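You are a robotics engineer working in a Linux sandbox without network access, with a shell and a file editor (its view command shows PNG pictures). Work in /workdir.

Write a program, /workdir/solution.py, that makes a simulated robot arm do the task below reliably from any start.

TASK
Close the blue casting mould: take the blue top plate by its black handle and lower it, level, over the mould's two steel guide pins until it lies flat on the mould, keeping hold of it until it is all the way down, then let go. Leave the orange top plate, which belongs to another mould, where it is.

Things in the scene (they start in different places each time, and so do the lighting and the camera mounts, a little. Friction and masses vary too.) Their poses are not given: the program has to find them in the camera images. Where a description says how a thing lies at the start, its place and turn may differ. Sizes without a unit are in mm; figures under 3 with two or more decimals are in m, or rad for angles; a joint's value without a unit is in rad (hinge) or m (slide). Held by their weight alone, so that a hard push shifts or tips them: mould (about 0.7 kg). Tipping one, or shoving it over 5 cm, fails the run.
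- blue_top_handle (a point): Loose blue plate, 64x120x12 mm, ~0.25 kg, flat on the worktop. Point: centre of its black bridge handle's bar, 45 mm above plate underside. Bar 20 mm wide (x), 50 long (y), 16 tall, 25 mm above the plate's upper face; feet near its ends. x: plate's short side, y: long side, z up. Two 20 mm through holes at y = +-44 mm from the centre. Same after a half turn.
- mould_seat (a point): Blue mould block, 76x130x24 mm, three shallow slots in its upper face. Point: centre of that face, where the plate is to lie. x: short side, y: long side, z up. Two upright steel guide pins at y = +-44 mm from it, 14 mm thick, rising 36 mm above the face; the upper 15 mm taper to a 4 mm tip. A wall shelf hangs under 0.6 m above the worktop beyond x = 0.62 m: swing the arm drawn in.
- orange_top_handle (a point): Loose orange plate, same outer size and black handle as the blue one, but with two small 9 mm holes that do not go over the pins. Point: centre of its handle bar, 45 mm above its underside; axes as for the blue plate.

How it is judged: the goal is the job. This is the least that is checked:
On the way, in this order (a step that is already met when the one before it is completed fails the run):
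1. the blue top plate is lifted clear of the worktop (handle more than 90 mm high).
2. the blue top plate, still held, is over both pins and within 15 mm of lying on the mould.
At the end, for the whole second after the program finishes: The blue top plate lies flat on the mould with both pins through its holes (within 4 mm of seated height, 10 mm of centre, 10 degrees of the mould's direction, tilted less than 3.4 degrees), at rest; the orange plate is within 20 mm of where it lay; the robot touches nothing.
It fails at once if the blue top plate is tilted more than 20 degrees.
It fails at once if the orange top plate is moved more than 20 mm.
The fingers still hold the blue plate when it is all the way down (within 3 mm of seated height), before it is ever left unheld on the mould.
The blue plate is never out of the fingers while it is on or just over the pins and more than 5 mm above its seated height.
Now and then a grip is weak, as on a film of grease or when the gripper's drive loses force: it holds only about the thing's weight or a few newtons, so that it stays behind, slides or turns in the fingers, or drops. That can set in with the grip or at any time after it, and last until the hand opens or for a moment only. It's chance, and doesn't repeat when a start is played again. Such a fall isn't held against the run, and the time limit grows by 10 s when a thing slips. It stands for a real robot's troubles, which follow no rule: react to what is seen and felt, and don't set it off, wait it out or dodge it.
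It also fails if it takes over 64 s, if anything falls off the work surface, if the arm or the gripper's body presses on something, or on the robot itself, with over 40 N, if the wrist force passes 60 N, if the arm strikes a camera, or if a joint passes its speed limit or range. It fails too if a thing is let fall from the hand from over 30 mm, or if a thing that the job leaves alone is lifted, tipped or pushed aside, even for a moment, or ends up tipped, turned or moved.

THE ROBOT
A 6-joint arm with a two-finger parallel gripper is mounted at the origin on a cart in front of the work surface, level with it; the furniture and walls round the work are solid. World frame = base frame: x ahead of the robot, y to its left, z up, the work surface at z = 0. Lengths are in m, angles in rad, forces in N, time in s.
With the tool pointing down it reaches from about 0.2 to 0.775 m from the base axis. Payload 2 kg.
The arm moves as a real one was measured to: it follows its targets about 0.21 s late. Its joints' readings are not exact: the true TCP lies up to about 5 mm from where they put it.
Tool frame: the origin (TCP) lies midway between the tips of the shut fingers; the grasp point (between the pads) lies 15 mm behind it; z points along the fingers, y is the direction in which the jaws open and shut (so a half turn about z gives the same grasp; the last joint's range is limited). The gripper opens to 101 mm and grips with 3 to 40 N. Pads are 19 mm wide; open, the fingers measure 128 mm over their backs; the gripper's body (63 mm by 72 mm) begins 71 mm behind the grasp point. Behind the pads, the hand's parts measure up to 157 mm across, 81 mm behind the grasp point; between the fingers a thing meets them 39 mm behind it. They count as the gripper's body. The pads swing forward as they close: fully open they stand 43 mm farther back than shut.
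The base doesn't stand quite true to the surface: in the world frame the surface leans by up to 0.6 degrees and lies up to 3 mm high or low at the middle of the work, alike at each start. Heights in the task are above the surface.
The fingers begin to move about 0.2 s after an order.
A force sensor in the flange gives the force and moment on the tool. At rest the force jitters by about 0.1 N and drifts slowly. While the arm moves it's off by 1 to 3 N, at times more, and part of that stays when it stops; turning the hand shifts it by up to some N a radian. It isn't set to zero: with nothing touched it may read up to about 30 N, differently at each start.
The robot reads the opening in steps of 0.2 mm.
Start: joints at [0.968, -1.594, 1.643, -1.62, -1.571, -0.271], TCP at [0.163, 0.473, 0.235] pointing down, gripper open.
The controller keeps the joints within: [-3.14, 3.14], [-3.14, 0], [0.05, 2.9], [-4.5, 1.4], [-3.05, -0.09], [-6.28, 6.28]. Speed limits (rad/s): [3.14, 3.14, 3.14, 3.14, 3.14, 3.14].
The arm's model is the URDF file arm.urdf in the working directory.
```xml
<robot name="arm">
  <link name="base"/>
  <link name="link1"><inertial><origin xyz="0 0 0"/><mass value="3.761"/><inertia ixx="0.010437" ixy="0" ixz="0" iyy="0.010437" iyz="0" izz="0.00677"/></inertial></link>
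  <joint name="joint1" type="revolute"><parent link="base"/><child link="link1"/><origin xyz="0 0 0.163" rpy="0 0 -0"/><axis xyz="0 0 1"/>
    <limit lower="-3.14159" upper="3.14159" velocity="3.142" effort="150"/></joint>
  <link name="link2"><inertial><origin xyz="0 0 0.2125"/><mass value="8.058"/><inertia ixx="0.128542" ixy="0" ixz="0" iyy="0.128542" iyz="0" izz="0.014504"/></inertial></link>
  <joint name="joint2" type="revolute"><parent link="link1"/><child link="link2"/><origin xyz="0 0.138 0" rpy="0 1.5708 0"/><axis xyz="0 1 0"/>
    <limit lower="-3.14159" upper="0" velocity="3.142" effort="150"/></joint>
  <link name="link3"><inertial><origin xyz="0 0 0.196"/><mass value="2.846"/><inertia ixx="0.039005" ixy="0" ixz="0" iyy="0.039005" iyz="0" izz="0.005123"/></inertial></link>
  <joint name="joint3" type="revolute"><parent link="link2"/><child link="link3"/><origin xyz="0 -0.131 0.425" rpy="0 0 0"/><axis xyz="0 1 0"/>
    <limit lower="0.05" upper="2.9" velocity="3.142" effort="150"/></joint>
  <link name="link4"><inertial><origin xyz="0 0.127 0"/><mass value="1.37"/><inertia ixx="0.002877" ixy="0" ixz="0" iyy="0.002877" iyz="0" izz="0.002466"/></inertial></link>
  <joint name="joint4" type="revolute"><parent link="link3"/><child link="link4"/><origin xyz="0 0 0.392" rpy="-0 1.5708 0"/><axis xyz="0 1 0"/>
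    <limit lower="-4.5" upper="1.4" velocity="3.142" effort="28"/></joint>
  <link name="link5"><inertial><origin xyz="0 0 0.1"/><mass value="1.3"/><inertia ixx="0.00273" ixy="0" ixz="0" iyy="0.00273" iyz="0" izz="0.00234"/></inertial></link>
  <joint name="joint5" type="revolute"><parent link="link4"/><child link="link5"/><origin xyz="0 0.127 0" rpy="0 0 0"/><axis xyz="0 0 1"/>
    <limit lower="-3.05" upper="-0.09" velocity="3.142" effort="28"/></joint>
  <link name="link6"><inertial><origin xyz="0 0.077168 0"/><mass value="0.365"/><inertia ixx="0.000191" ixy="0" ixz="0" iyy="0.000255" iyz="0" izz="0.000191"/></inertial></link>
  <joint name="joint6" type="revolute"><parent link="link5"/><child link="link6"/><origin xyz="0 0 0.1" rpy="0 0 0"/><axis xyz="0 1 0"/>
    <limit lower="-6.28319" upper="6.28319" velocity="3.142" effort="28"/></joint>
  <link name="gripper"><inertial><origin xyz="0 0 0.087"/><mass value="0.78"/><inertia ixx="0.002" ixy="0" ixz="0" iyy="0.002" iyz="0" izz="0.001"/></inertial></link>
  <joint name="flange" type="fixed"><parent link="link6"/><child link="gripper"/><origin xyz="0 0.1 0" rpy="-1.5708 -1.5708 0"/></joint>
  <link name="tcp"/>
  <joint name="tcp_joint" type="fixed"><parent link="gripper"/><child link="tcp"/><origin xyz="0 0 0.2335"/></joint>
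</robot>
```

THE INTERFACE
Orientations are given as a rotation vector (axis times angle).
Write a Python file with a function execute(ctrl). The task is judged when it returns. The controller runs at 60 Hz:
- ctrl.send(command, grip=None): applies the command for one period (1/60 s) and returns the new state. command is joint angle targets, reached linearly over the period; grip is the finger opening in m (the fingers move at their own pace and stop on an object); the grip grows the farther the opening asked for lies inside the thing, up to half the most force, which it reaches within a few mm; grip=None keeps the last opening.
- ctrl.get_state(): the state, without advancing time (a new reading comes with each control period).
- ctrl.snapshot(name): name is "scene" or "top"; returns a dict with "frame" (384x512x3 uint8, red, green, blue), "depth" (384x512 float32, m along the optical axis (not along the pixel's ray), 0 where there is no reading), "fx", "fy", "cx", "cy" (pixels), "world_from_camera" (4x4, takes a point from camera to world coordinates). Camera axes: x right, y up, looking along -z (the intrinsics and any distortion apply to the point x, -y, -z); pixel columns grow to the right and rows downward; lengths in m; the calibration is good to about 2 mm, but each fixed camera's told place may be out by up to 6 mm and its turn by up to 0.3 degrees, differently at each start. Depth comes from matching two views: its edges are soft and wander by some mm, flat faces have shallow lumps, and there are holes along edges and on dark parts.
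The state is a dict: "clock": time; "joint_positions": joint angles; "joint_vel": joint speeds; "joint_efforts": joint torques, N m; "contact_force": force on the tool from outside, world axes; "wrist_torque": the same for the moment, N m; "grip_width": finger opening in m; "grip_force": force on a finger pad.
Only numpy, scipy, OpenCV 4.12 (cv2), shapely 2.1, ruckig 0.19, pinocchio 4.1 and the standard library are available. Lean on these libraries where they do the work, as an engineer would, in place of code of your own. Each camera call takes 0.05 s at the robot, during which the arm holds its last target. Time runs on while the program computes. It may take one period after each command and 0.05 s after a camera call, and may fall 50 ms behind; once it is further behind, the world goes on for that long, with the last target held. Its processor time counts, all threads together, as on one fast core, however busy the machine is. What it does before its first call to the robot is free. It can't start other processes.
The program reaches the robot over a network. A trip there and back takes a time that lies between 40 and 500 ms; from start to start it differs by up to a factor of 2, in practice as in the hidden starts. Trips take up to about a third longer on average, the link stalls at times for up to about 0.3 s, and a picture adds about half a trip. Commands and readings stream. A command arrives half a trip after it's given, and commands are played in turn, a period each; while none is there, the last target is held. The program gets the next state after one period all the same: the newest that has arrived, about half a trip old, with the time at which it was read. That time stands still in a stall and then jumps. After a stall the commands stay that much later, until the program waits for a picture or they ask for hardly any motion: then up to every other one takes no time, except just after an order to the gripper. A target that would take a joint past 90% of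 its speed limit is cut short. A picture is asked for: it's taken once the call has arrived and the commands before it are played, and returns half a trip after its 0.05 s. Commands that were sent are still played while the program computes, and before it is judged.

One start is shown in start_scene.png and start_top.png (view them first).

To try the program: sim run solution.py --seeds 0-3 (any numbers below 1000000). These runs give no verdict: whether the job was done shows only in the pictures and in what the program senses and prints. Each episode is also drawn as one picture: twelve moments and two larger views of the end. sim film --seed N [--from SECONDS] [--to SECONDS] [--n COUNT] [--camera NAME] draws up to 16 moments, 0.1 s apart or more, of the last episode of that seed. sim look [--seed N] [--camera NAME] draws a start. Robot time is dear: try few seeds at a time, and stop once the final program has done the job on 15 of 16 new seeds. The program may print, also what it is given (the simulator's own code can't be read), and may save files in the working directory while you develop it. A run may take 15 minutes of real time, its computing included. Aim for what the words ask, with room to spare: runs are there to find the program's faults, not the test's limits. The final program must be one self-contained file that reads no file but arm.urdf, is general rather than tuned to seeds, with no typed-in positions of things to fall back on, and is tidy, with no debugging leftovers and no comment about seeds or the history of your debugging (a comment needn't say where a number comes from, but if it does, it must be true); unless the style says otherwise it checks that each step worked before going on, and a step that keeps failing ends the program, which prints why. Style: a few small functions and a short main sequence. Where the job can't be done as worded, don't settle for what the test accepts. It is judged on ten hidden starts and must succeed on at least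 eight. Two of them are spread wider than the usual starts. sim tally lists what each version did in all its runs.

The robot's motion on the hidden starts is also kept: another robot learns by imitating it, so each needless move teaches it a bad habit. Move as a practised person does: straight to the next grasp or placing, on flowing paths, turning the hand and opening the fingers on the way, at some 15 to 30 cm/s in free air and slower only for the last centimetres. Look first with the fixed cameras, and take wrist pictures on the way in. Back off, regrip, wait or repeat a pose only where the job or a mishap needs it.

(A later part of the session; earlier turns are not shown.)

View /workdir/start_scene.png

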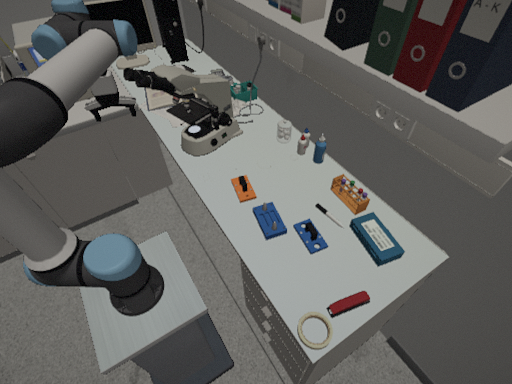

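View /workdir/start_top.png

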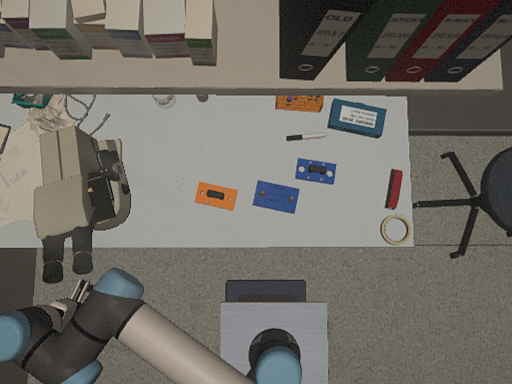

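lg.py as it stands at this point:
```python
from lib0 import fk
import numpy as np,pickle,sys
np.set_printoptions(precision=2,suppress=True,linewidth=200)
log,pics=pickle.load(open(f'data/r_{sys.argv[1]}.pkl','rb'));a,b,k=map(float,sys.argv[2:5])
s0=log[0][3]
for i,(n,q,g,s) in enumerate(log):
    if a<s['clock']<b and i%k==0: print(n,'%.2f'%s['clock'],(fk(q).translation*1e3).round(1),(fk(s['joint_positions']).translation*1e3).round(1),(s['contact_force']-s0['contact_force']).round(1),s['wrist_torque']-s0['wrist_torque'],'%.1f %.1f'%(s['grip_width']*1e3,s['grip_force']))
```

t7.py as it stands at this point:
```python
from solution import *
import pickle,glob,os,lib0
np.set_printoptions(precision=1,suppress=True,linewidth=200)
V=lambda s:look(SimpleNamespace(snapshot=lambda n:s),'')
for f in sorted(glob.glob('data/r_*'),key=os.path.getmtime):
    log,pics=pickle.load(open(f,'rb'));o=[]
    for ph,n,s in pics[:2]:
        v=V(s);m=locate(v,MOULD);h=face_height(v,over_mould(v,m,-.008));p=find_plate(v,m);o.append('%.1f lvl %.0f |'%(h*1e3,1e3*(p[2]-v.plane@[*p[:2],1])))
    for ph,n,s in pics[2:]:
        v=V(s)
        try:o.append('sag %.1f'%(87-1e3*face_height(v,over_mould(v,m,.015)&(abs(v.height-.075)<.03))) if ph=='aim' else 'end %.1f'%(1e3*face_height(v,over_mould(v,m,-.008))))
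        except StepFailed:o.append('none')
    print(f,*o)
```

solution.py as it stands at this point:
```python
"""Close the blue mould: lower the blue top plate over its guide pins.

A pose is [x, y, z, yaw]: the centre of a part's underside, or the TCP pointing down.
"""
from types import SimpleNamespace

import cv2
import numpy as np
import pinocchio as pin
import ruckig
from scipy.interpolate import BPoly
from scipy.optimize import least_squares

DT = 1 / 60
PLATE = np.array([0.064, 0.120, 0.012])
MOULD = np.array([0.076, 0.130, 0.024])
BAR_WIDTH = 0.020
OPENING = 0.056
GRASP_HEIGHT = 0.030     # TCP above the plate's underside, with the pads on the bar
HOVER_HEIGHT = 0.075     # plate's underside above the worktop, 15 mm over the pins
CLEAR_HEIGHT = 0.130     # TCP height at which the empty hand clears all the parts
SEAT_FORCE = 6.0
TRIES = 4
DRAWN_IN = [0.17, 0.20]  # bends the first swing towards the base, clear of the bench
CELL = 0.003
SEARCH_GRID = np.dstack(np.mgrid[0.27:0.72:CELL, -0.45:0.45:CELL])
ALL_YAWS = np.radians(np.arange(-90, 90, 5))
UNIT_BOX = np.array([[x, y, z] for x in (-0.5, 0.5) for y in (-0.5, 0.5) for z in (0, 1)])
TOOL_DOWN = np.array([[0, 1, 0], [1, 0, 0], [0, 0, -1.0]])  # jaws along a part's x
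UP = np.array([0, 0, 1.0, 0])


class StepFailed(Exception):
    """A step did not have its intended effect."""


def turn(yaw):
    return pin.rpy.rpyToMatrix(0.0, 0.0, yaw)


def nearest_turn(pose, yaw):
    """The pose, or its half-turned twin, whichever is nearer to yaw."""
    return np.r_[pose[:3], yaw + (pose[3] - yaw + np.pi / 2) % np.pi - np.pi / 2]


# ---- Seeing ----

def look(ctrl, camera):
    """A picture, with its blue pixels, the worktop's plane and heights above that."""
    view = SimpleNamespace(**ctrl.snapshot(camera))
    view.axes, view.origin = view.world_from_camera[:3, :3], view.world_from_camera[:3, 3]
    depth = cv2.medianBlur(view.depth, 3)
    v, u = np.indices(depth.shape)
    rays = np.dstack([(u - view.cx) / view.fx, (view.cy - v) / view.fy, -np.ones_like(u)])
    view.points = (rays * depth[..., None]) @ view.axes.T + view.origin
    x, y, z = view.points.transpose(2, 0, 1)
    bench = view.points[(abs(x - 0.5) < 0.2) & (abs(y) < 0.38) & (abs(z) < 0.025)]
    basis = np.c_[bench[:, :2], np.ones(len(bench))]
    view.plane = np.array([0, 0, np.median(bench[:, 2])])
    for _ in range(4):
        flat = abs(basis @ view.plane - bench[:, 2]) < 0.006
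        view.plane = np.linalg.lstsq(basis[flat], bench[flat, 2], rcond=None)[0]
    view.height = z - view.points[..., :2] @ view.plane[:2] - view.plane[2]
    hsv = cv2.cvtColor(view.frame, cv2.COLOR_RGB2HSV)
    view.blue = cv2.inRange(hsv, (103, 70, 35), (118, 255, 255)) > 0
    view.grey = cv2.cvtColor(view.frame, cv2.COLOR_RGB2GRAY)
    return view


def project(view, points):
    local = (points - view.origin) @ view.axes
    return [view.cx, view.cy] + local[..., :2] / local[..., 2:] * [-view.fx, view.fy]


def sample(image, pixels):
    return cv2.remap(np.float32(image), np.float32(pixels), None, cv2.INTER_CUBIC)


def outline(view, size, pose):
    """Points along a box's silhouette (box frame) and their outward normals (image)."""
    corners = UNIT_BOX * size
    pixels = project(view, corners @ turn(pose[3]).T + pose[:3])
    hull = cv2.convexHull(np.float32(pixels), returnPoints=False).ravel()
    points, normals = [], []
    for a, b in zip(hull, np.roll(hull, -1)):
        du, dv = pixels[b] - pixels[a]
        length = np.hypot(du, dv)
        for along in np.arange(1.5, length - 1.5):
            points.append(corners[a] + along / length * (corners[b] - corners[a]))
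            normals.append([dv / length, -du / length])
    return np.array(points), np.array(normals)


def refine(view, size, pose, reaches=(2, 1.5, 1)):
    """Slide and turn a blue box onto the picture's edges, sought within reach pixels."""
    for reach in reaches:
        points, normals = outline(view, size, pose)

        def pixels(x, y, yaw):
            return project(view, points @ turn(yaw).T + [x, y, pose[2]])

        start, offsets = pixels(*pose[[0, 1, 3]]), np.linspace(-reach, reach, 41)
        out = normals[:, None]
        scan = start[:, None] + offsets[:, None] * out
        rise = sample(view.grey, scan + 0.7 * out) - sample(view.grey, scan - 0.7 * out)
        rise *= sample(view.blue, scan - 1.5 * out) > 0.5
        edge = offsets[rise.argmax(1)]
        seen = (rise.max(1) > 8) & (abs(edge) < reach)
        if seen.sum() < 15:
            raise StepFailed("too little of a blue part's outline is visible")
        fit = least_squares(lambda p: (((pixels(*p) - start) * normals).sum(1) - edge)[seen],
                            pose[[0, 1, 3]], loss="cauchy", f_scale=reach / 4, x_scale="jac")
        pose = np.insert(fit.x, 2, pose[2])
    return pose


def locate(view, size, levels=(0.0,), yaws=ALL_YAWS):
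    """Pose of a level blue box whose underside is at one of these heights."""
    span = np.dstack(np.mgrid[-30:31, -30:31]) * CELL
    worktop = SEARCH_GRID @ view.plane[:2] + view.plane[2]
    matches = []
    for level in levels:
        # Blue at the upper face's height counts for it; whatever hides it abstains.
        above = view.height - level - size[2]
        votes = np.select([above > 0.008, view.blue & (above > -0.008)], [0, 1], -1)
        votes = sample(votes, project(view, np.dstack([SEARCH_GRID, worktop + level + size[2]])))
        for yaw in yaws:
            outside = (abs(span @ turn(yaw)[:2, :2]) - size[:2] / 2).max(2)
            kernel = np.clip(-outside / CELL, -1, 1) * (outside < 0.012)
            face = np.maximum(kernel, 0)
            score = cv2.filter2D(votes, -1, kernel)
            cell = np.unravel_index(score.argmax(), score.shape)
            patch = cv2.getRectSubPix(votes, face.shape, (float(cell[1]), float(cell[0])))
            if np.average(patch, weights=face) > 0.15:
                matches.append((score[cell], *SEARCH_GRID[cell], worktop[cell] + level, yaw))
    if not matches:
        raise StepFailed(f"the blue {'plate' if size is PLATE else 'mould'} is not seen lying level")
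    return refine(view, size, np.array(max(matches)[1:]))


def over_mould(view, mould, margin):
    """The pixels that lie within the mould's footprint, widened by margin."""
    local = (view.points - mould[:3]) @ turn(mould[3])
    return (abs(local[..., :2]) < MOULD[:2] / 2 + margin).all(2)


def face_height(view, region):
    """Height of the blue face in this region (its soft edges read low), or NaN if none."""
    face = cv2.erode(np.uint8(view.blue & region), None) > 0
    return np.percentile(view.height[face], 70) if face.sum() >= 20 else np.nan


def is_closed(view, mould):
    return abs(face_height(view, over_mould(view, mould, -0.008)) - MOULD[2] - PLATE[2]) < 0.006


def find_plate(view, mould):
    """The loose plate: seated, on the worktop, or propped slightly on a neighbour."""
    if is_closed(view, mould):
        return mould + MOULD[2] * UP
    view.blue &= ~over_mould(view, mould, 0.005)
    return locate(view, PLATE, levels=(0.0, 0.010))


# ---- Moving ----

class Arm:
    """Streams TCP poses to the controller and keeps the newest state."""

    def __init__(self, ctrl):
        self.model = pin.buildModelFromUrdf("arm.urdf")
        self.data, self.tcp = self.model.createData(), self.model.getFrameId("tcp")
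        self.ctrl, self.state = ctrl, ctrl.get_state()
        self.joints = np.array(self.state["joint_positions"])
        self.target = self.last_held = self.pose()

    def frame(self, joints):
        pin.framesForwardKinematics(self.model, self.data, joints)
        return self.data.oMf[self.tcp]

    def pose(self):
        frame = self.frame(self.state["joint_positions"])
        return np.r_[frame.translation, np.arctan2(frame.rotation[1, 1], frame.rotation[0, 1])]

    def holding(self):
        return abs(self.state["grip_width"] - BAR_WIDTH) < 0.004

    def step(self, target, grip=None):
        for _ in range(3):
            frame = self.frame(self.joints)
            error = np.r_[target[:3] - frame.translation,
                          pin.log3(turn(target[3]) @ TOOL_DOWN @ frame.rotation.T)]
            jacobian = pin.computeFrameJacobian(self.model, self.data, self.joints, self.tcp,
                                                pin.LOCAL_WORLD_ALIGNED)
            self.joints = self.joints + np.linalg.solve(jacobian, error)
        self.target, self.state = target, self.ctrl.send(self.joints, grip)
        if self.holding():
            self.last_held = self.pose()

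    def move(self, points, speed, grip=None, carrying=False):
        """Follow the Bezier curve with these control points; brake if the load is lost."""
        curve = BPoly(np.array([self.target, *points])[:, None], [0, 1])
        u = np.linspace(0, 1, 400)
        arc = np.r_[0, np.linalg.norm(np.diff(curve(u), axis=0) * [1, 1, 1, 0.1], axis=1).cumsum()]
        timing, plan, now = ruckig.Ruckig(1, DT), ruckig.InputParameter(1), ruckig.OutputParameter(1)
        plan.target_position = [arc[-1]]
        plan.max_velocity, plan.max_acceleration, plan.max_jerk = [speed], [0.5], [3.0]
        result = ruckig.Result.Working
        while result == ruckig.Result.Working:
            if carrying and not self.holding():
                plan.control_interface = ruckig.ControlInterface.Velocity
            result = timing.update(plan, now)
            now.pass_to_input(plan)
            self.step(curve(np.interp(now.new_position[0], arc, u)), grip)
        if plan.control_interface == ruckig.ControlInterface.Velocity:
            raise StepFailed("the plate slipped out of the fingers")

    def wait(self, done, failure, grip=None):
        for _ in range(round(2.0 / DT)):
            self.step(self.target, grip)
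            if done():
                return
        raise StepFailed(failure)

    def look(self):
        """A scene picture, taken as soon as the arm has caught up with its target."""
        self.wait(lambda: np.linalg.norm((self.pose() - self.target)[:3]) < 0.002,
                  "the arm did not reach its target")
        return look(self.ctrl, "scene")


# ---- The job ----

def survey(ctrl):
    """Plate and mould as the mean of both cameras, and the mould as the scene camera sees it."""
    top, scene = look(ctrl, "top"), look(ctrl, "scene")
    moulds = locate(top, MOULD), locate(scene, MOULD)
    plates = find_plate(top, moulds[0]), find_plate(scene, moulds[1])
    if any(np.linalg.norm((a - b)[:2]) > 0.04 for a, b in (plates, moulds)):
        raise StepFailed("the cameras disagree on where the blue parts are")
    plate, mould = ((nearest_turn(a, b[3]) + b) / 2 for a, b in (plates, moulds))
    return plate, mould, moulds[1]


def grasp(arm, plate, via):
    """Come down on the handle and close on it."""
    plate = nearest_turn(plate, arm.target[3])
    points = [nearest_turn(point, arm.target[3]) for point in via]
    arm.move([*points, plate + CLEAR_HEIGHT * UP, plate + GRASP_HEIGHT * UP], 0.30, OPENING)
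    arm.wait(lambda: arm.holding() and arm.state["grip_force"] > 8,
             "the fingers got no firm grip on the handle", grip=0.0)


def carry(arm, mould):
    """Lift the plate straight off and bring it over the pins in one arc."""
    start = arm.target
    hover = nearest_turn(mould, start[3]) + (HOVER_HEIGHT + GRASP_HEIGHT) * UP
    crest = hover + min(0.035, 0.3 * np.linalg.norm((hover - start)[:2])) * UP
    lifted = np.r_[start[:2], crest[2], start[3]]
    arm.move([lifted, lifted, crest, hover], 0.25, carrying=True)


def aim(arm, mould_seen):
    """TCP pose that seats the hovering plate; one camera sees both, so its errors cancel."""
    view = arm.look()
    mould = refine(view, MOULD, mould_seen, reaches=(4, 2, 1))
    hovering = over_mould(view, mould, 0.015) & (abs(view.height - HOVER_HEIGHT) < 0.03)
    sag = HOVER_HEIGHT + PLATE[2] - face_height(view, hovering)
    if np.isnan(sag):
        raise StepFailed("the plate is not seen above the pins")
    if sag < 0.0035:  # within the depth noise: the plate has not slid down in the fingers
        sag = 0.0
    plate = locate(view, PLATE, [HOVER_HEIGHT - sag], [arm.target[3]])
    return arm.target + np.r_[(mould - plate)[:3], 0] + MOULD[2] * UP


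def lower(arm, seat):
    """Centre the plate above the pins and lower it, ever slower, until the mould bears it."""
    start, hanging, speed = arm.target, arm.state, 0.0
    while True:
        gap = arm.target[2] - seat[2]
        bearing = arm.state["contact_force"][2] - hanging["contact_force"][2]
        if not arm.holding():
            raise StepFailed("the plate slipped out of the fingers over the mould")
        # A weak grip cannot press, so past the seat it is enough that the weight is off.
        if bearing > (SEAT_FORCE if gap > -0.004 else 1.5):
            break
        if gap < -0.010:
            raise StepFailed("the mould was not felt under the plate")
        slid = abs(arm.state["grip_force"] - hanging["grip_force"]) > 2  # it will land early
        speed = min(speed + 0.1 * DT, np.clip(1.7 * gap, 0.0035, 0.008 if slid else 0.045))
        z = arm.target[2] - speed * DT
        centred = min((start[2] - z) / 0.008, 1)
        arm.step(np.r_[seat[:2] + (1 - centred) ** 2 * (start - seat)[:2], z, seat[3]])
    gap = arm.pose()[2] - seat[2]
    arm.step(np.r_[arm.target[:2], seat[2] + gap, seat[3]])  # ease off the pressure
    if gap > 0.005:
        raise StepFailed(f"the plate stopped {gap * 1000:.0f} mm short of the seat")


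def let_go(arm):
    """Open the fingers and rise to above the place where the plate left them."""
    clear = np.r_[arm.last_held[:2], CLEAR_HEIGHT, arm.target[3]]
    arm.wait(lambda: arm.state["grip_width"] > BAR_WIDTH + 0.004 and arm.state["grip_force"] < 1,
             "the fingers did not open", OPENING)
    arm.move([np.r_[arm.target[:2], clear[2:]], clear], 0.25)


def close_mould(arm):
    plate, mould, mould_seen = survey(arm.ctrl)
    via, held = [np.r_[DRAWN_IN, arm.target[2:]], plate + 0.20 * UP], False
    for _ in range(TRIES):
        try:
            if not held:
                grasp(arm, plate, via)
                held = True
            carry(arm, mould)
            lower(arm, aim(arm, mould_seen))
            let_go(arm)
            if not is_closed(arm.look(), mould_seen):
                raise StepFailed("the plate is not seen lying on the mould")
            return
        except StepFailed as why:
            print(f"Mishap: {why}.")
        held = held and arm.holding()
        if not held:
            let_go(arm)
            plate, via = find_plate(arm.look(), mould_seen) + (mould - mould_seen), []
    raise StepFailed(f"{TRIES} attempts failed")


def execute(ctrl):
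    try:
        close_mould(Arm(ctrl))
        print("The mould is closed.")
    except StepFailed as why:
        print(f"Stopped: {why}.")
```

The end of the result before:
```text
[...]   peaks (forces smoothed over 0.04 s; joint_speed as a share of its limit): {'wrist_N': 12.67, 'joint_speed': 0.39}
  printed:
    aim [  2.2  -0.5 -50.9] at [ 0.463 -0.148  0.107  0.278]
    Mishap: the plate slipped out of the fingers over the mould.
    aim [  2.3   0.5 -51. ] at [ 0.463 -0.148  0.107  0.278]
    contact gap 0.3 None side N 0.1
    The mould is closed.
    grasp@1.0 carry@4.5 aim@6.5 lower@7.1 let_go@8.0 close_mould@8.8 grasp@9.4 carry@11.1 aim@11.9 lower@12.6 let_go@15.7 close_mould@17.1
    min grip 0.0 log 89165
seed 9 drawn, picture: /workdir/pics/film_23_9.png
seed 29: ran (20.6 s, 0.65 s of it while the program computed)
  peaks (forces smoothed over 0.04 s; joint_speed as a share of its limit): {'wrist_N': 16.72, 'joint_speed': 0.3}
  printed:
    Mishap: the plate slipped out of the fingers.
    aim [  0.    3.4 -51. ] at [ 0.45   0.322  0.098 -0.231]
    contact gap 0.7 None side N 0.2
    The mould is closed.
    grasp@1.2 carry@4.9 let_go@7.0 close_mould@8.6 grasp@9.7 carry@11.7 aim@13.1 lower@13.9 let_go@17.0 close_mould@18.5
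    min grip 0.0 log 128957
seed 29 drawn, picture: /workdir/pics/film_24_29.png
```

```bash
cd /workdir; cat > t8.py <<'E'
from solution import *
import solution,pickle,sys,lib0
np.set_printoptions(precision=1,suppress=True,linewidth=200)
V=lambda s:look(SimpleNamespace(snapshot=lambda n:s),'')
T=[];R=solution.refine;calls=[]
def rf(v,size,pose,*a,**k):
    r=R(v,size,pose,*a,**k);calls.append((size,pose,r));return r
solution.refine=rf
for f in sys.argv[1:]:
    log,pics=pickle.load(open(f'data/r_{f}.pkl','rb'));m=locate(V(pics[1][2]),MOULD)
    v=V([p for p in pics if p[0]=='aim'][0][2]);F=lib0.fk([l for l in log if l[0]=='aim'][0][1]);t=np.r_[F.translation,np.arctan2(F.rotation[1,1],F.rotation[0,1])]
    calls.clear();print(f,(aim(SimpleNamespace(look=lambda:v,target=t),m)-t)*1e3,*[(c[2]-c[1])*1e3 for c in calls])
    u=project(v,m[:3]+[0,0,.05]).round();im=cv2.resize(cv2.getRectSubPix(v.frame,(71,71),tuple(u)),None,fx=7,fy=7,interpolation=0)
    for size,p0,p1 in calls:
      for p,col in((p0,(255,255,0)),(p1,(255,0,0))):
        for q in project(v,outline(v,size,p)[0]@turn(p[3]).T+p[:3]):cv2.circle(im,tuple(((q-u+35.5)*7).astype(int)),1,col,-1)
    T.append(im)
while len(T)%3:T.append(T[0]*0)
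cv2.imwrite('z.png',np.vstack([np.hstack(T[i:i+3]) for i in range(0,len(T),3)])[...,::-1])
E
python3 t8.py 184674 42173 99040; python3 lg.py 184674 7 10.8 12; python3 lg.py 99040 4.5 11.5 12
```

View /workdir/z.png

```text
184674 [  5.3  -0.6 -51.3   0. ] [4.2 0.1 0.  3.6] [ 3.3  1.6  0.  -5.1]
42173 [  0.9   0.6 -43.9   0. ] [ 0.6  0.2  0.  -3.8] [ 4.   1.8  0.  -4. ]
99040 [  7.2   1.1 -51.    0. ] [ 0.7  0.3  0.  -1.6] [0.6 3.1 0.  1.3]
lower 7.28 [ 543.3 -203.   104.3] [ 542.8 -202.9  104.4] [-0.6  0.5 -2. ] [-0.02 -0.   -0.09] 19.4 17.7
lower 7.47 [ 546.8 -203.4  100.8] [ 542.9 -202.9  104.4] [-0.8  0.7 -1.7] [-0.01  0.01 -0.1 ] 19.4 17.7
lower 7.67 [ 548.2 -203.6   93.3] [ 544.  -203.   103.5] [-0.6  0.7 -1.6] [-0.01  0.01 -0.09] 19.4 17.7
lower 7.86 [ 548.2 -203.6   84.3] [ 546.7 -203.4   99.8] [-1.3  0.5 -2. ] [-0.02 -0.03 -0.1 ] 19.4 17.7
lower 8.06 [ 548.2 -203.6   75.6] [ 547.9 -203.5   92.5] [-1.3  0.5 -1.4] [-0.02 -0.01 -0.1 ] 19.4 17.7
lower 8.27 [ 548.2 -203.6   69.1] [ 548.1 -203.6   83.4] [-0.9  0.2 -1.5] [-0.02  0.   -0.09] 19.4 17.7
lower 8.46 [ 548.2 -203.6   64.5] [ 548.  -203.6   75.5] [-3.2 -0.2 -1.1] [-0.11  0.64 -0.09] 19.4 17.8
lower 8.67 [ 548.2 -203.6   61.2] [ 547.9 -203.6   68.8] [-2.8 -0.5 -1.7] [-0.02  0.53 -0.07] 19.4 17.7
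lower 8.87 [ 548.2 -203.6   58.9] [ 547.9 -203.5   64.3] [-2.6  0.3 -1.9] [-0.03  0.53 -0.07] 19.4 17.7
lower 8.89 [ 548.2 -203.6   57.3] [ 547.9 -203.5   63.8] [-2.6  0.4 -1.2] [-0.01  0.53 -0.07] 19.4 17.7
lower 9.26 [ 548.2 -203.6   56.1] [ 547.9 -203.5   59.4] [-2.1  0.4 -1.7] [-0.03  0.44 -0.08] 19.4 17.7
lower 9.46 [ 548.2 -203.6   55.3] [ 547.9 -203.6   58.4] [-2.5  0.3 -1.6] [-0.02  0.47 -0.08] 19.4 17.7
lower 9.67 [ 548.2 -203.6   54.6] [ 547.9 -203.5   57. ] [-2.3  0.5 -1.6] [-0.02  0.44 -0.08] 19.4 17.7
lower 9.87 [ 548.2 -203.6   53.9] [ 548.  -203.5   55.8] [-1.8  0.  -1.9] [-0.03  0.41 -0.07] 19.4 17.7
lower 10.05 [ 548.2 -203.6   53.2] [ 548.  -203.5   55.1] [-2.3  0.2 -1.4] [-0.03  0.41 -0.07] 19.4 17.7
lower 10.27 [ 548.2 -203.6   52.5] [ 548.  -203.6   54.5] [-3.   1.5  1.4] [ 0.11  0.63 -0.09] 19.4 18.2
let_go 10.45 [ 548.2 -203.6   54.3] [ 548.3 -203.7   54.2] [-4.3  2.   7.8] [ 0.34  1.02 -0.11] 19.4 19.0
let_go 10.66 [ 548.2 -203.6   54.3] [ 548.5 -203.9   54.1] [-6.4  2.8 15.7] [ 0.72  1.57 -0.12] 19.5 20.1
grasp 4.60 [ 516.2 -100.3   29.6] [ 516.1 -100.2   33.5] [ 1.9 -0.5  0. ] [ 0.08 -0.21 -0.09] 56.0 0.0
grasp 4.81 [ 516.2 -100.3   29.6] [ 516.2 -100.3   30.2] [1.9 0.3 0. ] [ 0.08 -0.2  -0.09] 46.7 0.0
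grasp 5.00 [ 516.2 -100.3   29.6] [ 516.4 -100.3   29.9] [3.1 0.4 1.2] [ 0.16 -0.62 -0.09] 22.4 0.5
carry 5.20 [ 516.2 -100.3   31.9] [ 516.5 -100.4   30. ] [0.7 1.  5.1] [ 0.27 -0.06 -0.08] 19.4 18.8
carry 5.38 [ 516.1 -100.3   50.3] [ 516.4 -100.4   30. ] [ 2.5  0.1 -0.7] [ 0.06 -0.51 -0.1 ] 19.4 18.1
carry 5.59 [ 514.1 -100.8   88.3] [ 515.9 -100.2   35.5] [ 1.7  0.2 -3.8] [ 0.09 -0.2  -0.1 ] 19.4 17.8
carry 5.80 [ 489.8 -107.1  127.5] [ 515.7 -100.3   56.9] [ 1.8  0.3 -4.1] [ 0.11 -0.21 -0.09] 19.4 17.8
carry 5.97 [ 444.2 -118.7  130.3] [ 512.  -101.7   89.7] [ 2.3  1.9 -3.8] [ 0.15 -0.39 -0.07] 19.4 17.8
carry 6.18 [ 412.1 -126.9  118.7] [ 484.3 -109.2  122.6] [ 1.1  0.6 -2.8] [ 0.1  -0.26 -0.06] 19.4 17.8
carry 6.40 [ 403.3 -129.2  105.9] [ 440.7 -120.4  126.8] [ 0.7  0.3 -2.1] [ 0.04 -0.02 -0.05] 19.4 17.8
aim 6.60 [ 403.2 -129.2  104.3] [ 413.6 -126.8  116.2] [ 0.  -1.3 -3.2] [-0.05  0.03 -0.04] 19.4 17.8
aim 6.80 [ 403.2 -129.2  104.3] [ 404.8 -128.7  106.9] [ 0.8 -0.3 -3.2] [-0.01 -0.06 -0.03] 19.4 17.8
lower 7.28 [ 404.9 -128.9  103.3] [ 403.  -129.1  104.1] [ 1.1 -0.1 -2.9] [ 0.   -0.1  -0.03] 19.4 17.8
lower 7.47 [ 409.9 -128.1   98.5] [ 403.3 -129.   104. ] [ 0.8 -0.2 -2.3] [-0.   -0.08 -0.02] 19.4 17.8
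lower 7.67 [ 410.4 -128.1   90.1] [ 406.3 -128.6  101.9] [ 0.  -0.1 -2.9] [-0.   -0.07 -0.05] 19.4 17.8
lower 7.88 [ 410.4 -128.1   81.1] [ 409.4 -128.1   96.2] [ 0.5 -0.3 -2.5] [-0.01 -0.11 -0.04] 19.4 17.8
lower 7.94 [ 410.4 -128.1   73. ] [ 409.8 -128.1   93.7] [ 0.8 -0.1 -2.9] [ 0.01 -0.11 -0.04] 19.4 17.8
lower 8.28 [ 410.4 -128.1   67.3] [ 410.2 -127.9   82.2] [ 0.6  0.2 -2.5] [-0.01 -0.1  -0.03] 19.4 17.8
lower 8.48 [ 410.4 -128.1   63.2] [ 410.3 -128.    76.3] [ 0.3 -0.1 -2.8] [ 0.01 -0.08 -0.05] 19.4 17.8
lower 8.68 [ 410.4 -128.1   60.3] [ 410.3 -128.    70.2] [ 0.5 -0.1 -2.6] [-0.01 -0.09 -0.04] 19.4 17.8
lower 8.82 [ 410.4 -128.1   58.3] [ 410.2 -127.9   66.4] [ 0.9 -0.4 -2.5] [-0.01 -0.1  -0.03] 19.4 17.8
lower 9.06 [ 410.4 -128.1   56.8] [ 410.2 -127.9   62. ] [ 1.1  0.2 -3.1] [ 0.01 -0.09 -0.03] 19.4 17.8
lower 9.27 [ 410.4 -128.1   55.8] [ 410.2 -127.9   59.4] [ 0.6 -0.  -2.2] [-0.01 -0.11 -0.03] 19.4 17.8
lower 9.46 [ 410.4 -128.1   55. ] [ 410.2 -127.9   57.6] [ 0.5 -0.  -2.5] [ 0.   -0.11 -0.02] 19.4 17.8
lower 9.68 [ 410.4 -128.1   54.3] [ 410.2 -127.9   56.2] [ 0.2 -0.  -2.6] [ 0.01 -0.08 -0.04] 19.4 17.8
lower 9.88 [ 410.4 -128.1   53.6] [ 410.2 -127.9   55.3] [ 0.4 -0.1 -2.1] [-0.01 -0.09 -0.05] 19.4 17.8
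lower 10.07 [ 410.4 -128.1   52.9] [ 410.2 -127.9   54.6] [ 0.4  0.4 -2.6] [-0.01 -0.09 -0.04] 19.4 17.8
lower 10.28 [ 410.4 -128.1   52.2] [ 410.2 -127.9   53.8] [ 0.6  0.2 -2.7] [ 0.01 -0.08 -0.04] 19.4 17.8
let_go 10.48 [ 410.4 -128.1   53.6] [ 410.5 -128.1   53.5] [-1.5  1.3  7.4] [ 0.39  0.42 -0.02] 19.4 19.2
let_go 10.68 [ 410.4 -128.1   53.6] [ 410.9 -128.4   53.4] [-3.5  3.  19.3] [ 0.93  1.19 -0.04] 19.4 20.7
let_go 10.88 [ 410.4 -128.1   53.6] [ 411.1 -128.5   53.4] [-0.2  1.2 12.6] [ 0.26  0.15 -0.04] 19.4 19.8
let_go 11.07 [ 410.4 -128.1   53.6] [ 410.4 -128.1   53.4] [0.5 0.  0.3] [ 0.02 -0.06 -0.03] 30.7 0.0
let_go 11.26 [ 410.4 -128.1   59.8] [ 410.4 -128.1   53.5] [0.8 0.2 0.3] [ 0.02 -0.07 -0.03] 54.1 0.0
let_go 11.45 [ 410.4 -128.1   84. ] [ 410.4 -128.1   53.6] [ 0.8  0.1 -0.6] [ 0.02 -0.08 -0.04] 56.0 0.0
```

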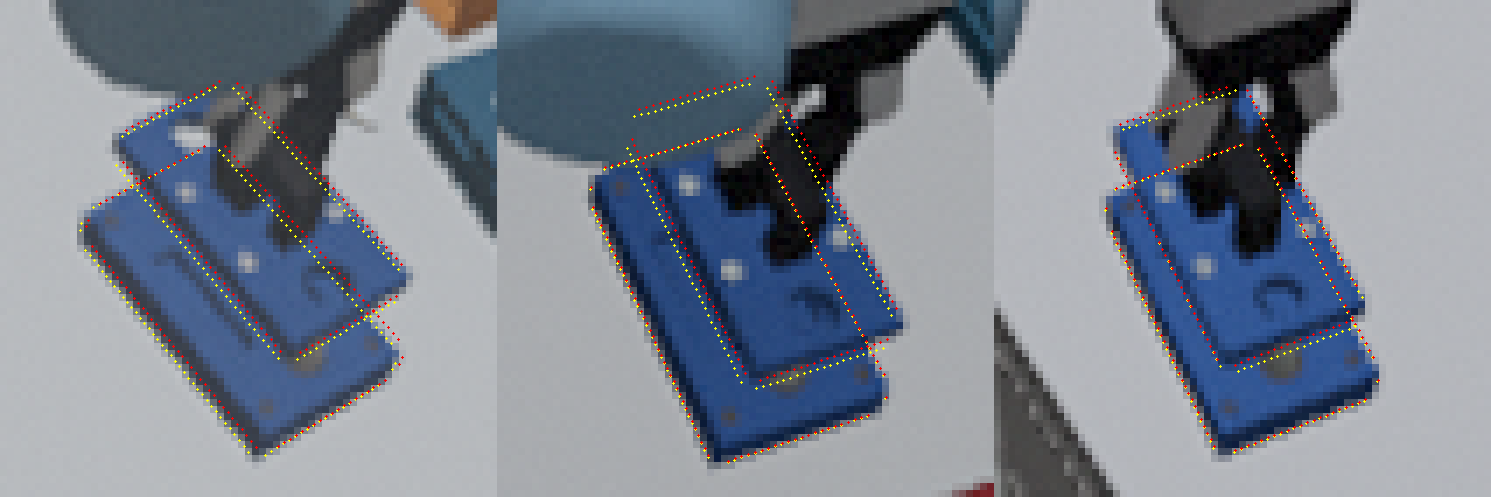

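```bash
cd /workdir; cat > t9.py <<'E'
import pickle,glob,os,lib0,numpy as np,cv2
from types import SimpleNamespace as N
np.set_printoptions(precision=1,suppress=True,linewidth=220,sign=' ')
src=open('solution.py').read();M=[]
for sat,re in((70,'2, 1.5, 1'),(50,'2, 1.5, 1'),(40,'2, 1.5, 1'),(45,'2.5, 1.5, 1'),(45,'3, 2, 1')):
    d={};exec(src.replace('(103, 70, 35)',f'(103, {sat}, 20)').replace('(118, 255','(122, 255').replace('2, 1.5, 1',re),d);M.append(N(**d))
for f in sorted(glob.glob('data/r_*'),key=os.path.getmtime):
    log,pics=pickle.load(open(f,'rb'));A=[p for p in pics if p[0]=='aim']
    if not A:continue
    F=lib0.fk([l for l in log if l[0]=='aim'][0][1]);t=np.r_[F.translation,np.arctan2(F.rotation[1,1],F.rotation[0,1])];o=[]
    for S in M:
        V=lambda s:S.look(N(snapshot=lambda n:s),'')
        v0=V(pics[1][2]);m=S.locate(v0,S.MOULD);v=V(A[0][2]);o.append(((S.aim(N(look=lambda:v,target=t),m)-t)*1e3)[:3])
    hsv=cv2.cvtColor(v0.frame,cv2.COLOR_RGB2HSV)
    g=lambda P:np.median([hsv[int(round(b)),int(round(a))] for a,b in S.project(v0,np.array(P)@S.turn(m[3]).T+m[:3])],0).astype(int)
    l=np.linspace(-.03,.03,9)
    print(f[7:-4].ljust(7),*o,g([[x,-.065,.012] for x in l]),g([[-.038,x,.012] for x in l]),'table',g([[x,-.085,0] for x in l]))
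E
python3 t9.py
```

```text
89252   [  4.8   0.7 -50.9] [  4.9   0.7 -50.9] [  4.8   0.7 -50.9] [  4.8   0.7 -50.9] [  4.8   0.7 -50.9] [ 111   81   88] [ 110   55  102] table [  60    3  182]
80154   [  5.    3.7 -51.1] [  4.9   3.8 -51.1] [  5.    3.7 -51.1] [  4.9   3.7 -51.1] [  4.9   3.7 -51.1] [ 108  182   57] [ 109  180   58] table [  60    3  181]
26221   [  1.3   2.5 -51. ] [  1.3   2.5 -51. ] [  1.3   2.5 -51. ] [  1.3   2.6 -51. ] [  1.3   2.5 -51. ] [ 107  175   78] [ 108  163   69] table [  27   13  183]
7627    [  1.5   2.2 -50.9] [  1.9   2.  -50.9] [  1.9   2.  -50.9] [  1.7   2.3 -50.9] [  2.8   1.6 -50.9] [ 109  175   63] [ 111   53  148] table [  30    3  184]
36308   [  6.   -3.2 -51. ] [  6.   -3.2 -51. ] [  6.1  -3.2 -51. ] [  5.9  -3.1 -51. ] [  6.1  -3.2 -51. ] [ 108  180   64] [ 109  116   57] table [ 106   14  181]
Traceback (most recent call last):
  File "/workdir/t9.py", line 13, in <module>
    v0=V(pics[1][2]);m=S.locate(v0,S.MOULD);v=V(A[0][2]);o.append(((S.aim(N(look=lambda:v,target=t),m)-t)*1e3)[:3])
                                                                    ~~~~~^^^^^^^^^^^^^^^^^^^^^^^^^^^^^
  File "<string>", line 273, in aim
  File "<string>", line 138, in locate
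  File "<string>", line 110, in refine
StepFailed: too little of a blue part's outline is visible
```

```bash
cd /workdir; python3 - <<'E'
s=open('t9.py').read()
s=s.replace("src=open('solution.py').read()","src=open('solution.py').read().replace('if seen.sum() < 15:','CNT.append(int(seen.sum()))\\n        if seen.sum() < 3:')").replace("d={}","d={'CNT':[]}").replace("*1e3)[:3])","*1e3)[:2]);o.append(min(S.CNT[-3:]))")
open('t9.py','w').write(s)
E
python3 t9.py; sed -i 's/^import solution,pickle,sys,lib0/import solution,pickle,sys,lib0/' t8.py; python3 t8.py 7627 2715 128957 199276
```

```text
89252   [ 4.8  0.7] 81 [ 4.9  0.7] 81 [ 4.8  0.7] 81 [ 4.8  0.7] 81 [ 4.8  0.7] 81 [ 111   81   88] [ 110   55  102] table [  60    3  182]
80154   [ 5.   3.7] 68 [ 4.9  3.8] 70 [ 5.   3.7] 70 [ 4.9  3.7] 67 [ 4.9  3.7] 69 [ 108  182   57] [ 109  180   58] table [  60    3  181]
26221   [ 1.3  2.5] 65 [ 1.3  2.5] 67 [ 1.3  2.5] 67 [ 1.3  2.6] 66 [ 1.3  2.5] 67 [ 107  175   78] [ 108  163   69] table [  27   13  183]
7627    [ 1.5  2.2] 40 [ 1.9  2. ] 40 [ 1.9  2. ] 40 [ 1.7  2.3] 50 [ 2.8  1.6] 52 [ 109  175   63] [ 111   53  148] table [  30    3  184]
36308   [ 6.  -3.2] 78 [ 6.  -3.2] 78 [ 6.1 -3.2] 78 [ 5.9 -3.1] 78 [ 6.1 -3.2] 78 [ 108  180   64] [ 109  116   57] table [ 106   14  181]
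7627 [  1.5   2.2 -50.9   0. ] [ 0.4  0.5  0.  -4. ] [ 5.7 10.4  0.  10.3]
2715 [  1.9   2.  -51.    0. ] [ 0.6  0.5  0.  -9.6] [  4.3   2.9   0.  -20.6]
128957 [  0.    3.4 -51.    0. ] [ -0.4   1.5   0.  -27.9] [  5.4   5.9   0.  -18.8]
199276 [  4.9   0.3 -45.1   0. ] [-0.2  0.7  0.   8.1] [5.7 9.2 0.  5.5]
Traceback (most recent call last):
  File "/workdir/t9.py", line 13, in <module>
    v0=V(pics[1][2]);m=S.locate(v0,S.MOULD);v=V(A[0][2]);o.append(((S.aim(N(look=lambda:v,target=t),m)-t)*1e3)[:2]);o.append(min(S.CNT[-3:]))
                                                                    ~~~~~^^^^^^^^^^^^^^^^^^^^^^^^^^^^^
  File "<string>", line 274, in aim
  File "<string>", line 139, in locate
  File "<string>", line 111, in refine
StepFailed: too little of a blue part's outline is visible
```

View /workdir/z.png

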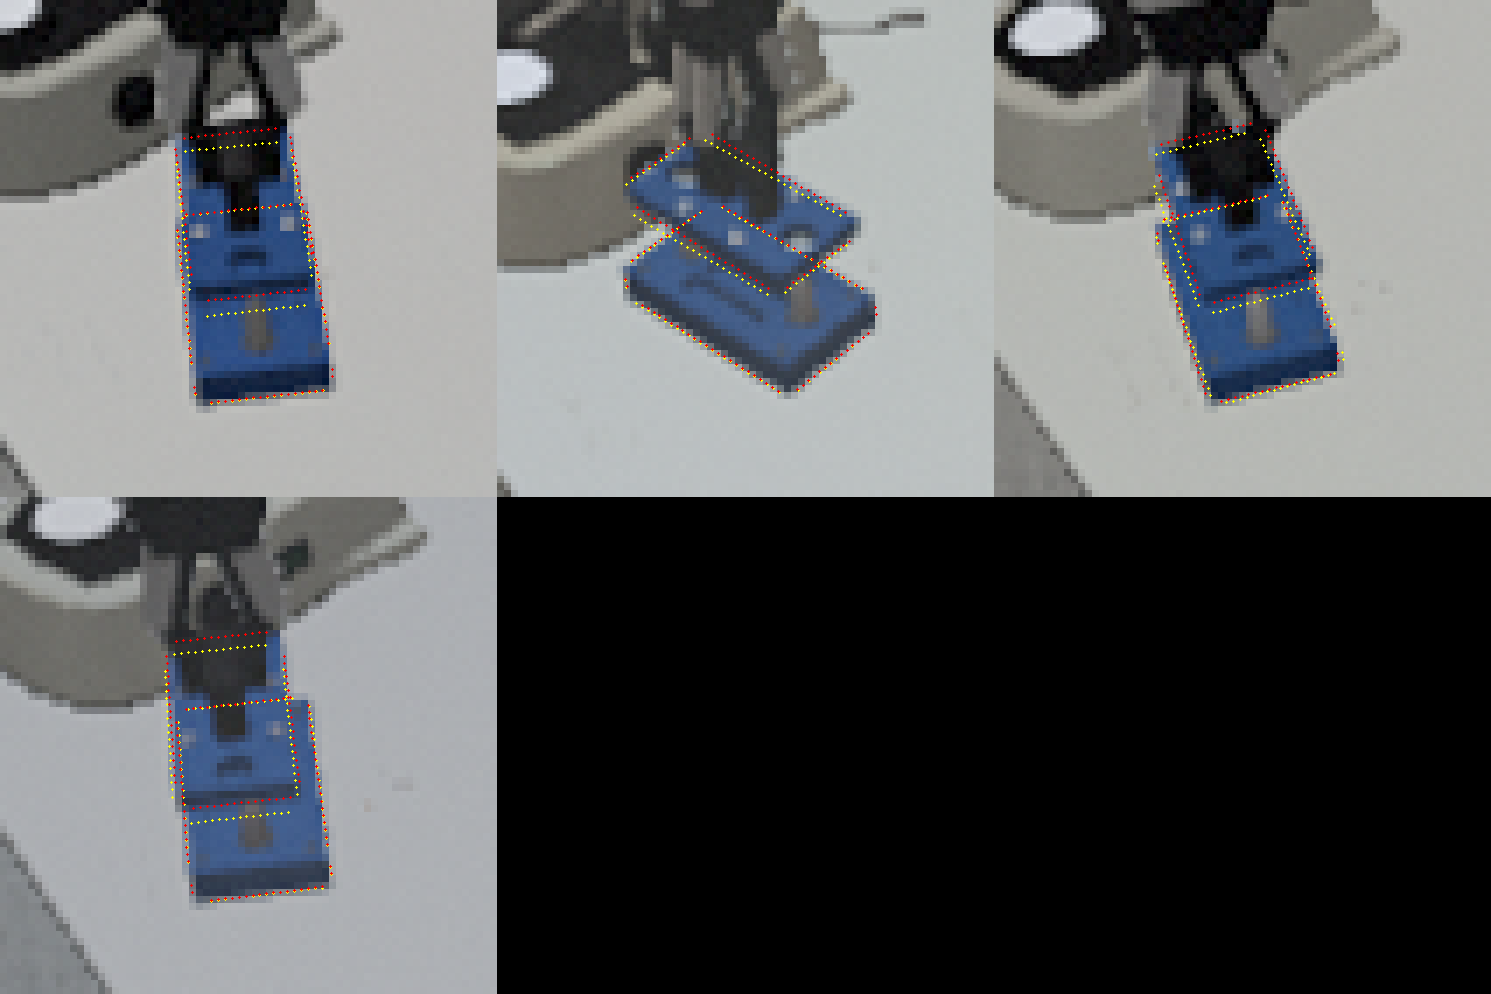

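```bash
cd /workdir; python3 - <<'E'
s=open('solution.py').read()
def rep(a,b):
    global s
    assert s.count(a)==1,a
    s=s.replace(a,b)
rep('''        votes = sample(votes, project(view, np.dstack([SEARCH_GRID, worktop + level + size[2]])))
''','''        slice_z = worktop + level + size[2] - 0.006  # the top of the side faces votes too
        votes = sample(votes, project(view, np.dstack([SEARCH_GRID, slice_z])))
''')
a=s.index("def refine(");b=s.index("def locate(")
s=s[:a]+'''def find_edges(view, pixels, normals, reach):
    """How far along each normal blue gives way to something lighter, and whether it does."""
    offsets, out = np.linspace(-reach, reach, 41), normals[:, None]
    scan = pixels[:, None] + offsets[:, None] * out
    rise = sample(view.grey, scan + 0.7 * out) - sample(view.grey, scan - 0.7 * out)
    rise *= sample(view.blue, scan - 1.5 * out) > 0.5
    edges = offsets[rise.argmax(1)]
    return edges, (rise.max(1) > 8) & (abs(edges) < reach)


def refine(view, size, pose, reaches=(2.5, 1.5, 1)):
    """Slide and turn a blue box onto the picture's edges, sought within reach pixels."""
    for reach in reaches:
        points, normals = outline(view, size, pose)
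        start = project(view, place(points, pose))
        edges, seen = find_edges(view, start, normals, reach)
        if seen.sum() < 15:
            raise StepFailed("too little of a blue part's outline is visible")

        def misfit(shift):
            moved = project(view, place(points, pose + shift @ FIT_STEPS)) - start
            return np.r_[((moved * normals).sum(1) - edges)[seen], 0.1 * shift]

        fit = least_squares(misfit, np.zeros(3), loss="cauchy", f_scale=reach / 4)
        pose = pose + fit.x @ FIT_STEPS
    return pose


'''+s[b:]
rep("project(view, corners @ turn(pose[3]).T + pose[:3])","project(view, place(corners, pose))")
rep("def nearest_turn(",'''def place(points, pose):
    return points @ turn(pose[3]).T + pose[:3]


def nearest_turn(''')
rep("UNIT_BOX =","FIT_STEPS = np.array([[CELL, 0, 0, 0], [0, CELL, 0, 0], [0, 0, 0, 0.05]])  # about a pixel each\nUNIT_BOX =")
open('solution.py','w').write(s)
t=open('t9.py').read().replace(".replace('2, 1.5, 1',re)",".replace('2.5, 1.5, 1',re)");open('t9.py','w').write(t)
E
python3 t9.py; sed -i 's/(103, 70, 35), (118, 255, 255)/(103, 45, 20), (122, 255, 255)/' solution.py; python3 t8.py 7627 2715 128957 199276 184674 42173 99040 89252; python3 t7.py
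```

```text
89252   [ 4.8  0.7] 81 [ 4.8  0.8] 81 [ 4.9  0.7] 81 [ 4.8  0.7] 81 [ 4.8  0.7] 81 [ 111   81   88] [ 110   55  102] table [  60    3  182]
80154   [ 4.8  3.9] 65 [ 5.   3.7] 68 [ 4.9  3.6] 68 [ 4.9  3.6] 70 [ 4.9  3.8] 68 [ 108  182   57] [ 109  180   58] table [  60    3  181]
26221   [ 1.3  2.5] 64 [ 1.3  2.6] 66 [ 1.3  2.6] 66 [ 1.3  2.6] 66 [ 1.2  2.6] 65 [ 107  178   77] [ 108  163   69] table [  27   13  183]
7627    [ 1.5  2. ] 51 [ 1.7  2.2] 51 [ 1.7  2.2] 51 [ 1.7  2.2] 52 [ 1.8  2.2] 54 [ 109  175   63] [ 110   50  152] table [  30    3  184]
36308   [ 5.9 -3.1] 79 [ 6.1 -3.1] 79 [ 6.  -3.2] 79 [ 6.1 -3.1] 78 [ 6.1 -3.3] 78 [ 108  179   64] [ 109  116   57] table [ 106   14  181]
199276  [ 4.7  0.2] 42 [ 4.7  0.1] 43 [ 4.8  0.4] 40 [ 4.8  0.2] 43 [ 4.9  0.3] 40 [ 110   88   82] [ 110   64  156] table [ 110   10  181]
89167   [ 3.2 -0.4] 74 [ 3.2 -0.4] 75 [ 3.2 -0.3] 75 [ 3.2 -0.4] 75 [ 3.2 -0.5] 75 [ 110   81   65] [ 111   66   67] table [  98    6  166]
2715    [ 1.8  1.8] 49 [ 2.   3.2] 50 [ 1.9  3.3] 49 [ 2.   3.2] 49 [ 1.9  3.1] 50 [ 109   62   76] [ 110   72   72] table [  90    7  192]
91230   [ 2.3 -0.3] 90 [ 2.4 -0.4] 90 [ 2.4 -0.4] 90 [ 2.3 -0.2] 89 [ 2.3 -0.3] 90 [ 110  145   77] [ 109  180   58] table [ 113    7  179]
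42173   [ 0.8  0.6] 75 [ 0.9  0.6] 75 [ 0.8  0.6] 75 [ 0.8  0.6] 74 [ 0.9  0.5] 75 [ 110  192   58] [ 109  195   49] table [ 105    9  162]
184674  [ 5.3 -0.6] 77 [ 1.9 -0.5] 77 [ 1.9 -0.5] 79 [ 1.8 -0.5] 79 [ 1.9 -0.5] 79 [ 109   81   83] [ 109   57   74] table [ 105    9  179]
99040   [ 7.2  1.1] 81 [ 7.2  1. ] 82 [ 7.2  1.1] 82 [ 7.3  1.1] 82 [ 7.2  1.1] 82 [ 109  187   61] [ 109  119   59] table [ 109   10  182]
46499   [ 3.5 -1.9] 77 [ 3.7 -1.9] 78 [ 3.6 -1.9] 79 [ 3.6 -1.9] 79 [ 3.6 -1.9] 79 [ 111  115   71] [ 110  105   71] table [ 105    6  176]
89165   [ 2.2 -0.5] 90 [ 2.2 -0.4] 90 [ 2.2 -0.5] 92 [ 2.2 -0.5] 90 [ 2.2 -0.4] 89 [ 110  145   77] [ 109  180   58] table [ 113    7  179]
128957  [ 0.3  3.4] 42 [ 0.2  3.2] 44 [ 0.2  3.2] 45 [ 0.2  3.4] 45 [ 0.2  3.3] 47 [ 108  169   75] [ 109   56  132] table [  45    6  185]
7627 [  1.7   2.2 -50.9   0. ] [ 0.4  0.4  0.  -0.4] [ 2.5  4.3  0.  10.4]
2715 [  2.    3.2 -51.    0. ] [ 0.4  0.3  0.  -2.5] [  4.2  -3.1   0.  -26.9]
128957 [  0.2   3.4 -51.    0. ] [ -0.5   1.4   0.  -29. ] [  2.2   0.    0.  -12.8]
199276 [  4.8   0.2 -45.2   0. ] [-0.4  0.7  0.  11.5] [5.7 3.1 0.  3.5]
184674 [  1.8  -0.5 -51.3   0. ] [ 0.3  0.1  0.  -1.5] [ 0.2 -1.4  0.  -4.9]
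42173 [  0.8   0.6 -43.9   0. ] [ 0.6  0.3  0.  -2.2] [ 1.   1.9  0.  -3.4]
99040 [  7.3   1.1 -51.    0. ] [ 0.7  0.4  0.  -4.7] [0.6 0.1 0.  1.3]
89252 [  4.8   0.7 -50.9   0. ] [ 0.3  0.1  0.  -1.7] [-1.  -0.3  0.   0.8]
data/r_89252.pkl 22.3 lvl 0 | 22.1 lvl -0 | sag 0.8 end 36.6
data/r_80154.pkl 23.1 lvl 0 | 23.0 lvl -0 | sag 0.9 end 37.5
data/r_26221.pkl 22.7 lvl 0 | 22.9 lvl 0 | sag -1.1 end 37.5
data/r_7627.pkl 22.1 lvl -0 | 22.6 lvl 0 | sag 0.4 end 38.1
data/r_36308.pkl 19.3 lvl -0 | 21.5 lvl -0 | sag 1.6 end 35.4
data/r_199276.pkl 20.9 lvl 0 | 23.0 lvl -0 | sag 5.9 end 39.0
data/r_89167.pkl 22.5 lvl 0 | 23.0 lvl 0 | end 22.3 sag 2.0 end 36.5
data/r_2715.pkl 21.6 lvl 0 | 21.7 lvl 0 | end nan sag 2.0 end 37.6
data/r_45728.pkl 22.3 lvl 0 | 24.2 lvl -0 | end 23.2 end 23.3 end 23.3
data/r_91230.pkl 20.6 lvl -0 | 23.1 lvl -0 | sag -0.1 end 37.8 sag -0.3 end 37.6 end 38.3 sag 0.0 end 37.7
data/r_42173.pkl 22.5 lvl 0 | 21.7 lvl 0 | sag 7.0 end 36.2
data/r_184674.pkl 21.8 lvl 0 | 22.7 lvl -0 | sag 0.5 end 37.0
data/r_99040.pkl 23.0 lvl 0 | 22.9 lvl -0 | sag -0.2 end 37.0
data/r_46499.pkl 22.3 lvl 0 | 24.2 lvl -0 | end 23.4 sag 0.3 end 37.8
data/r_89165.pkl 20.6 lvl -0 | 23.1 lvl -0 | sag -0.0 end 37.6 sag 0.2 end 37.5
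data/r_128957.pkl 23.2 lvl -0 | 23.2 lvl 0 | end 22.3 sag 1.2 end 39.7
```

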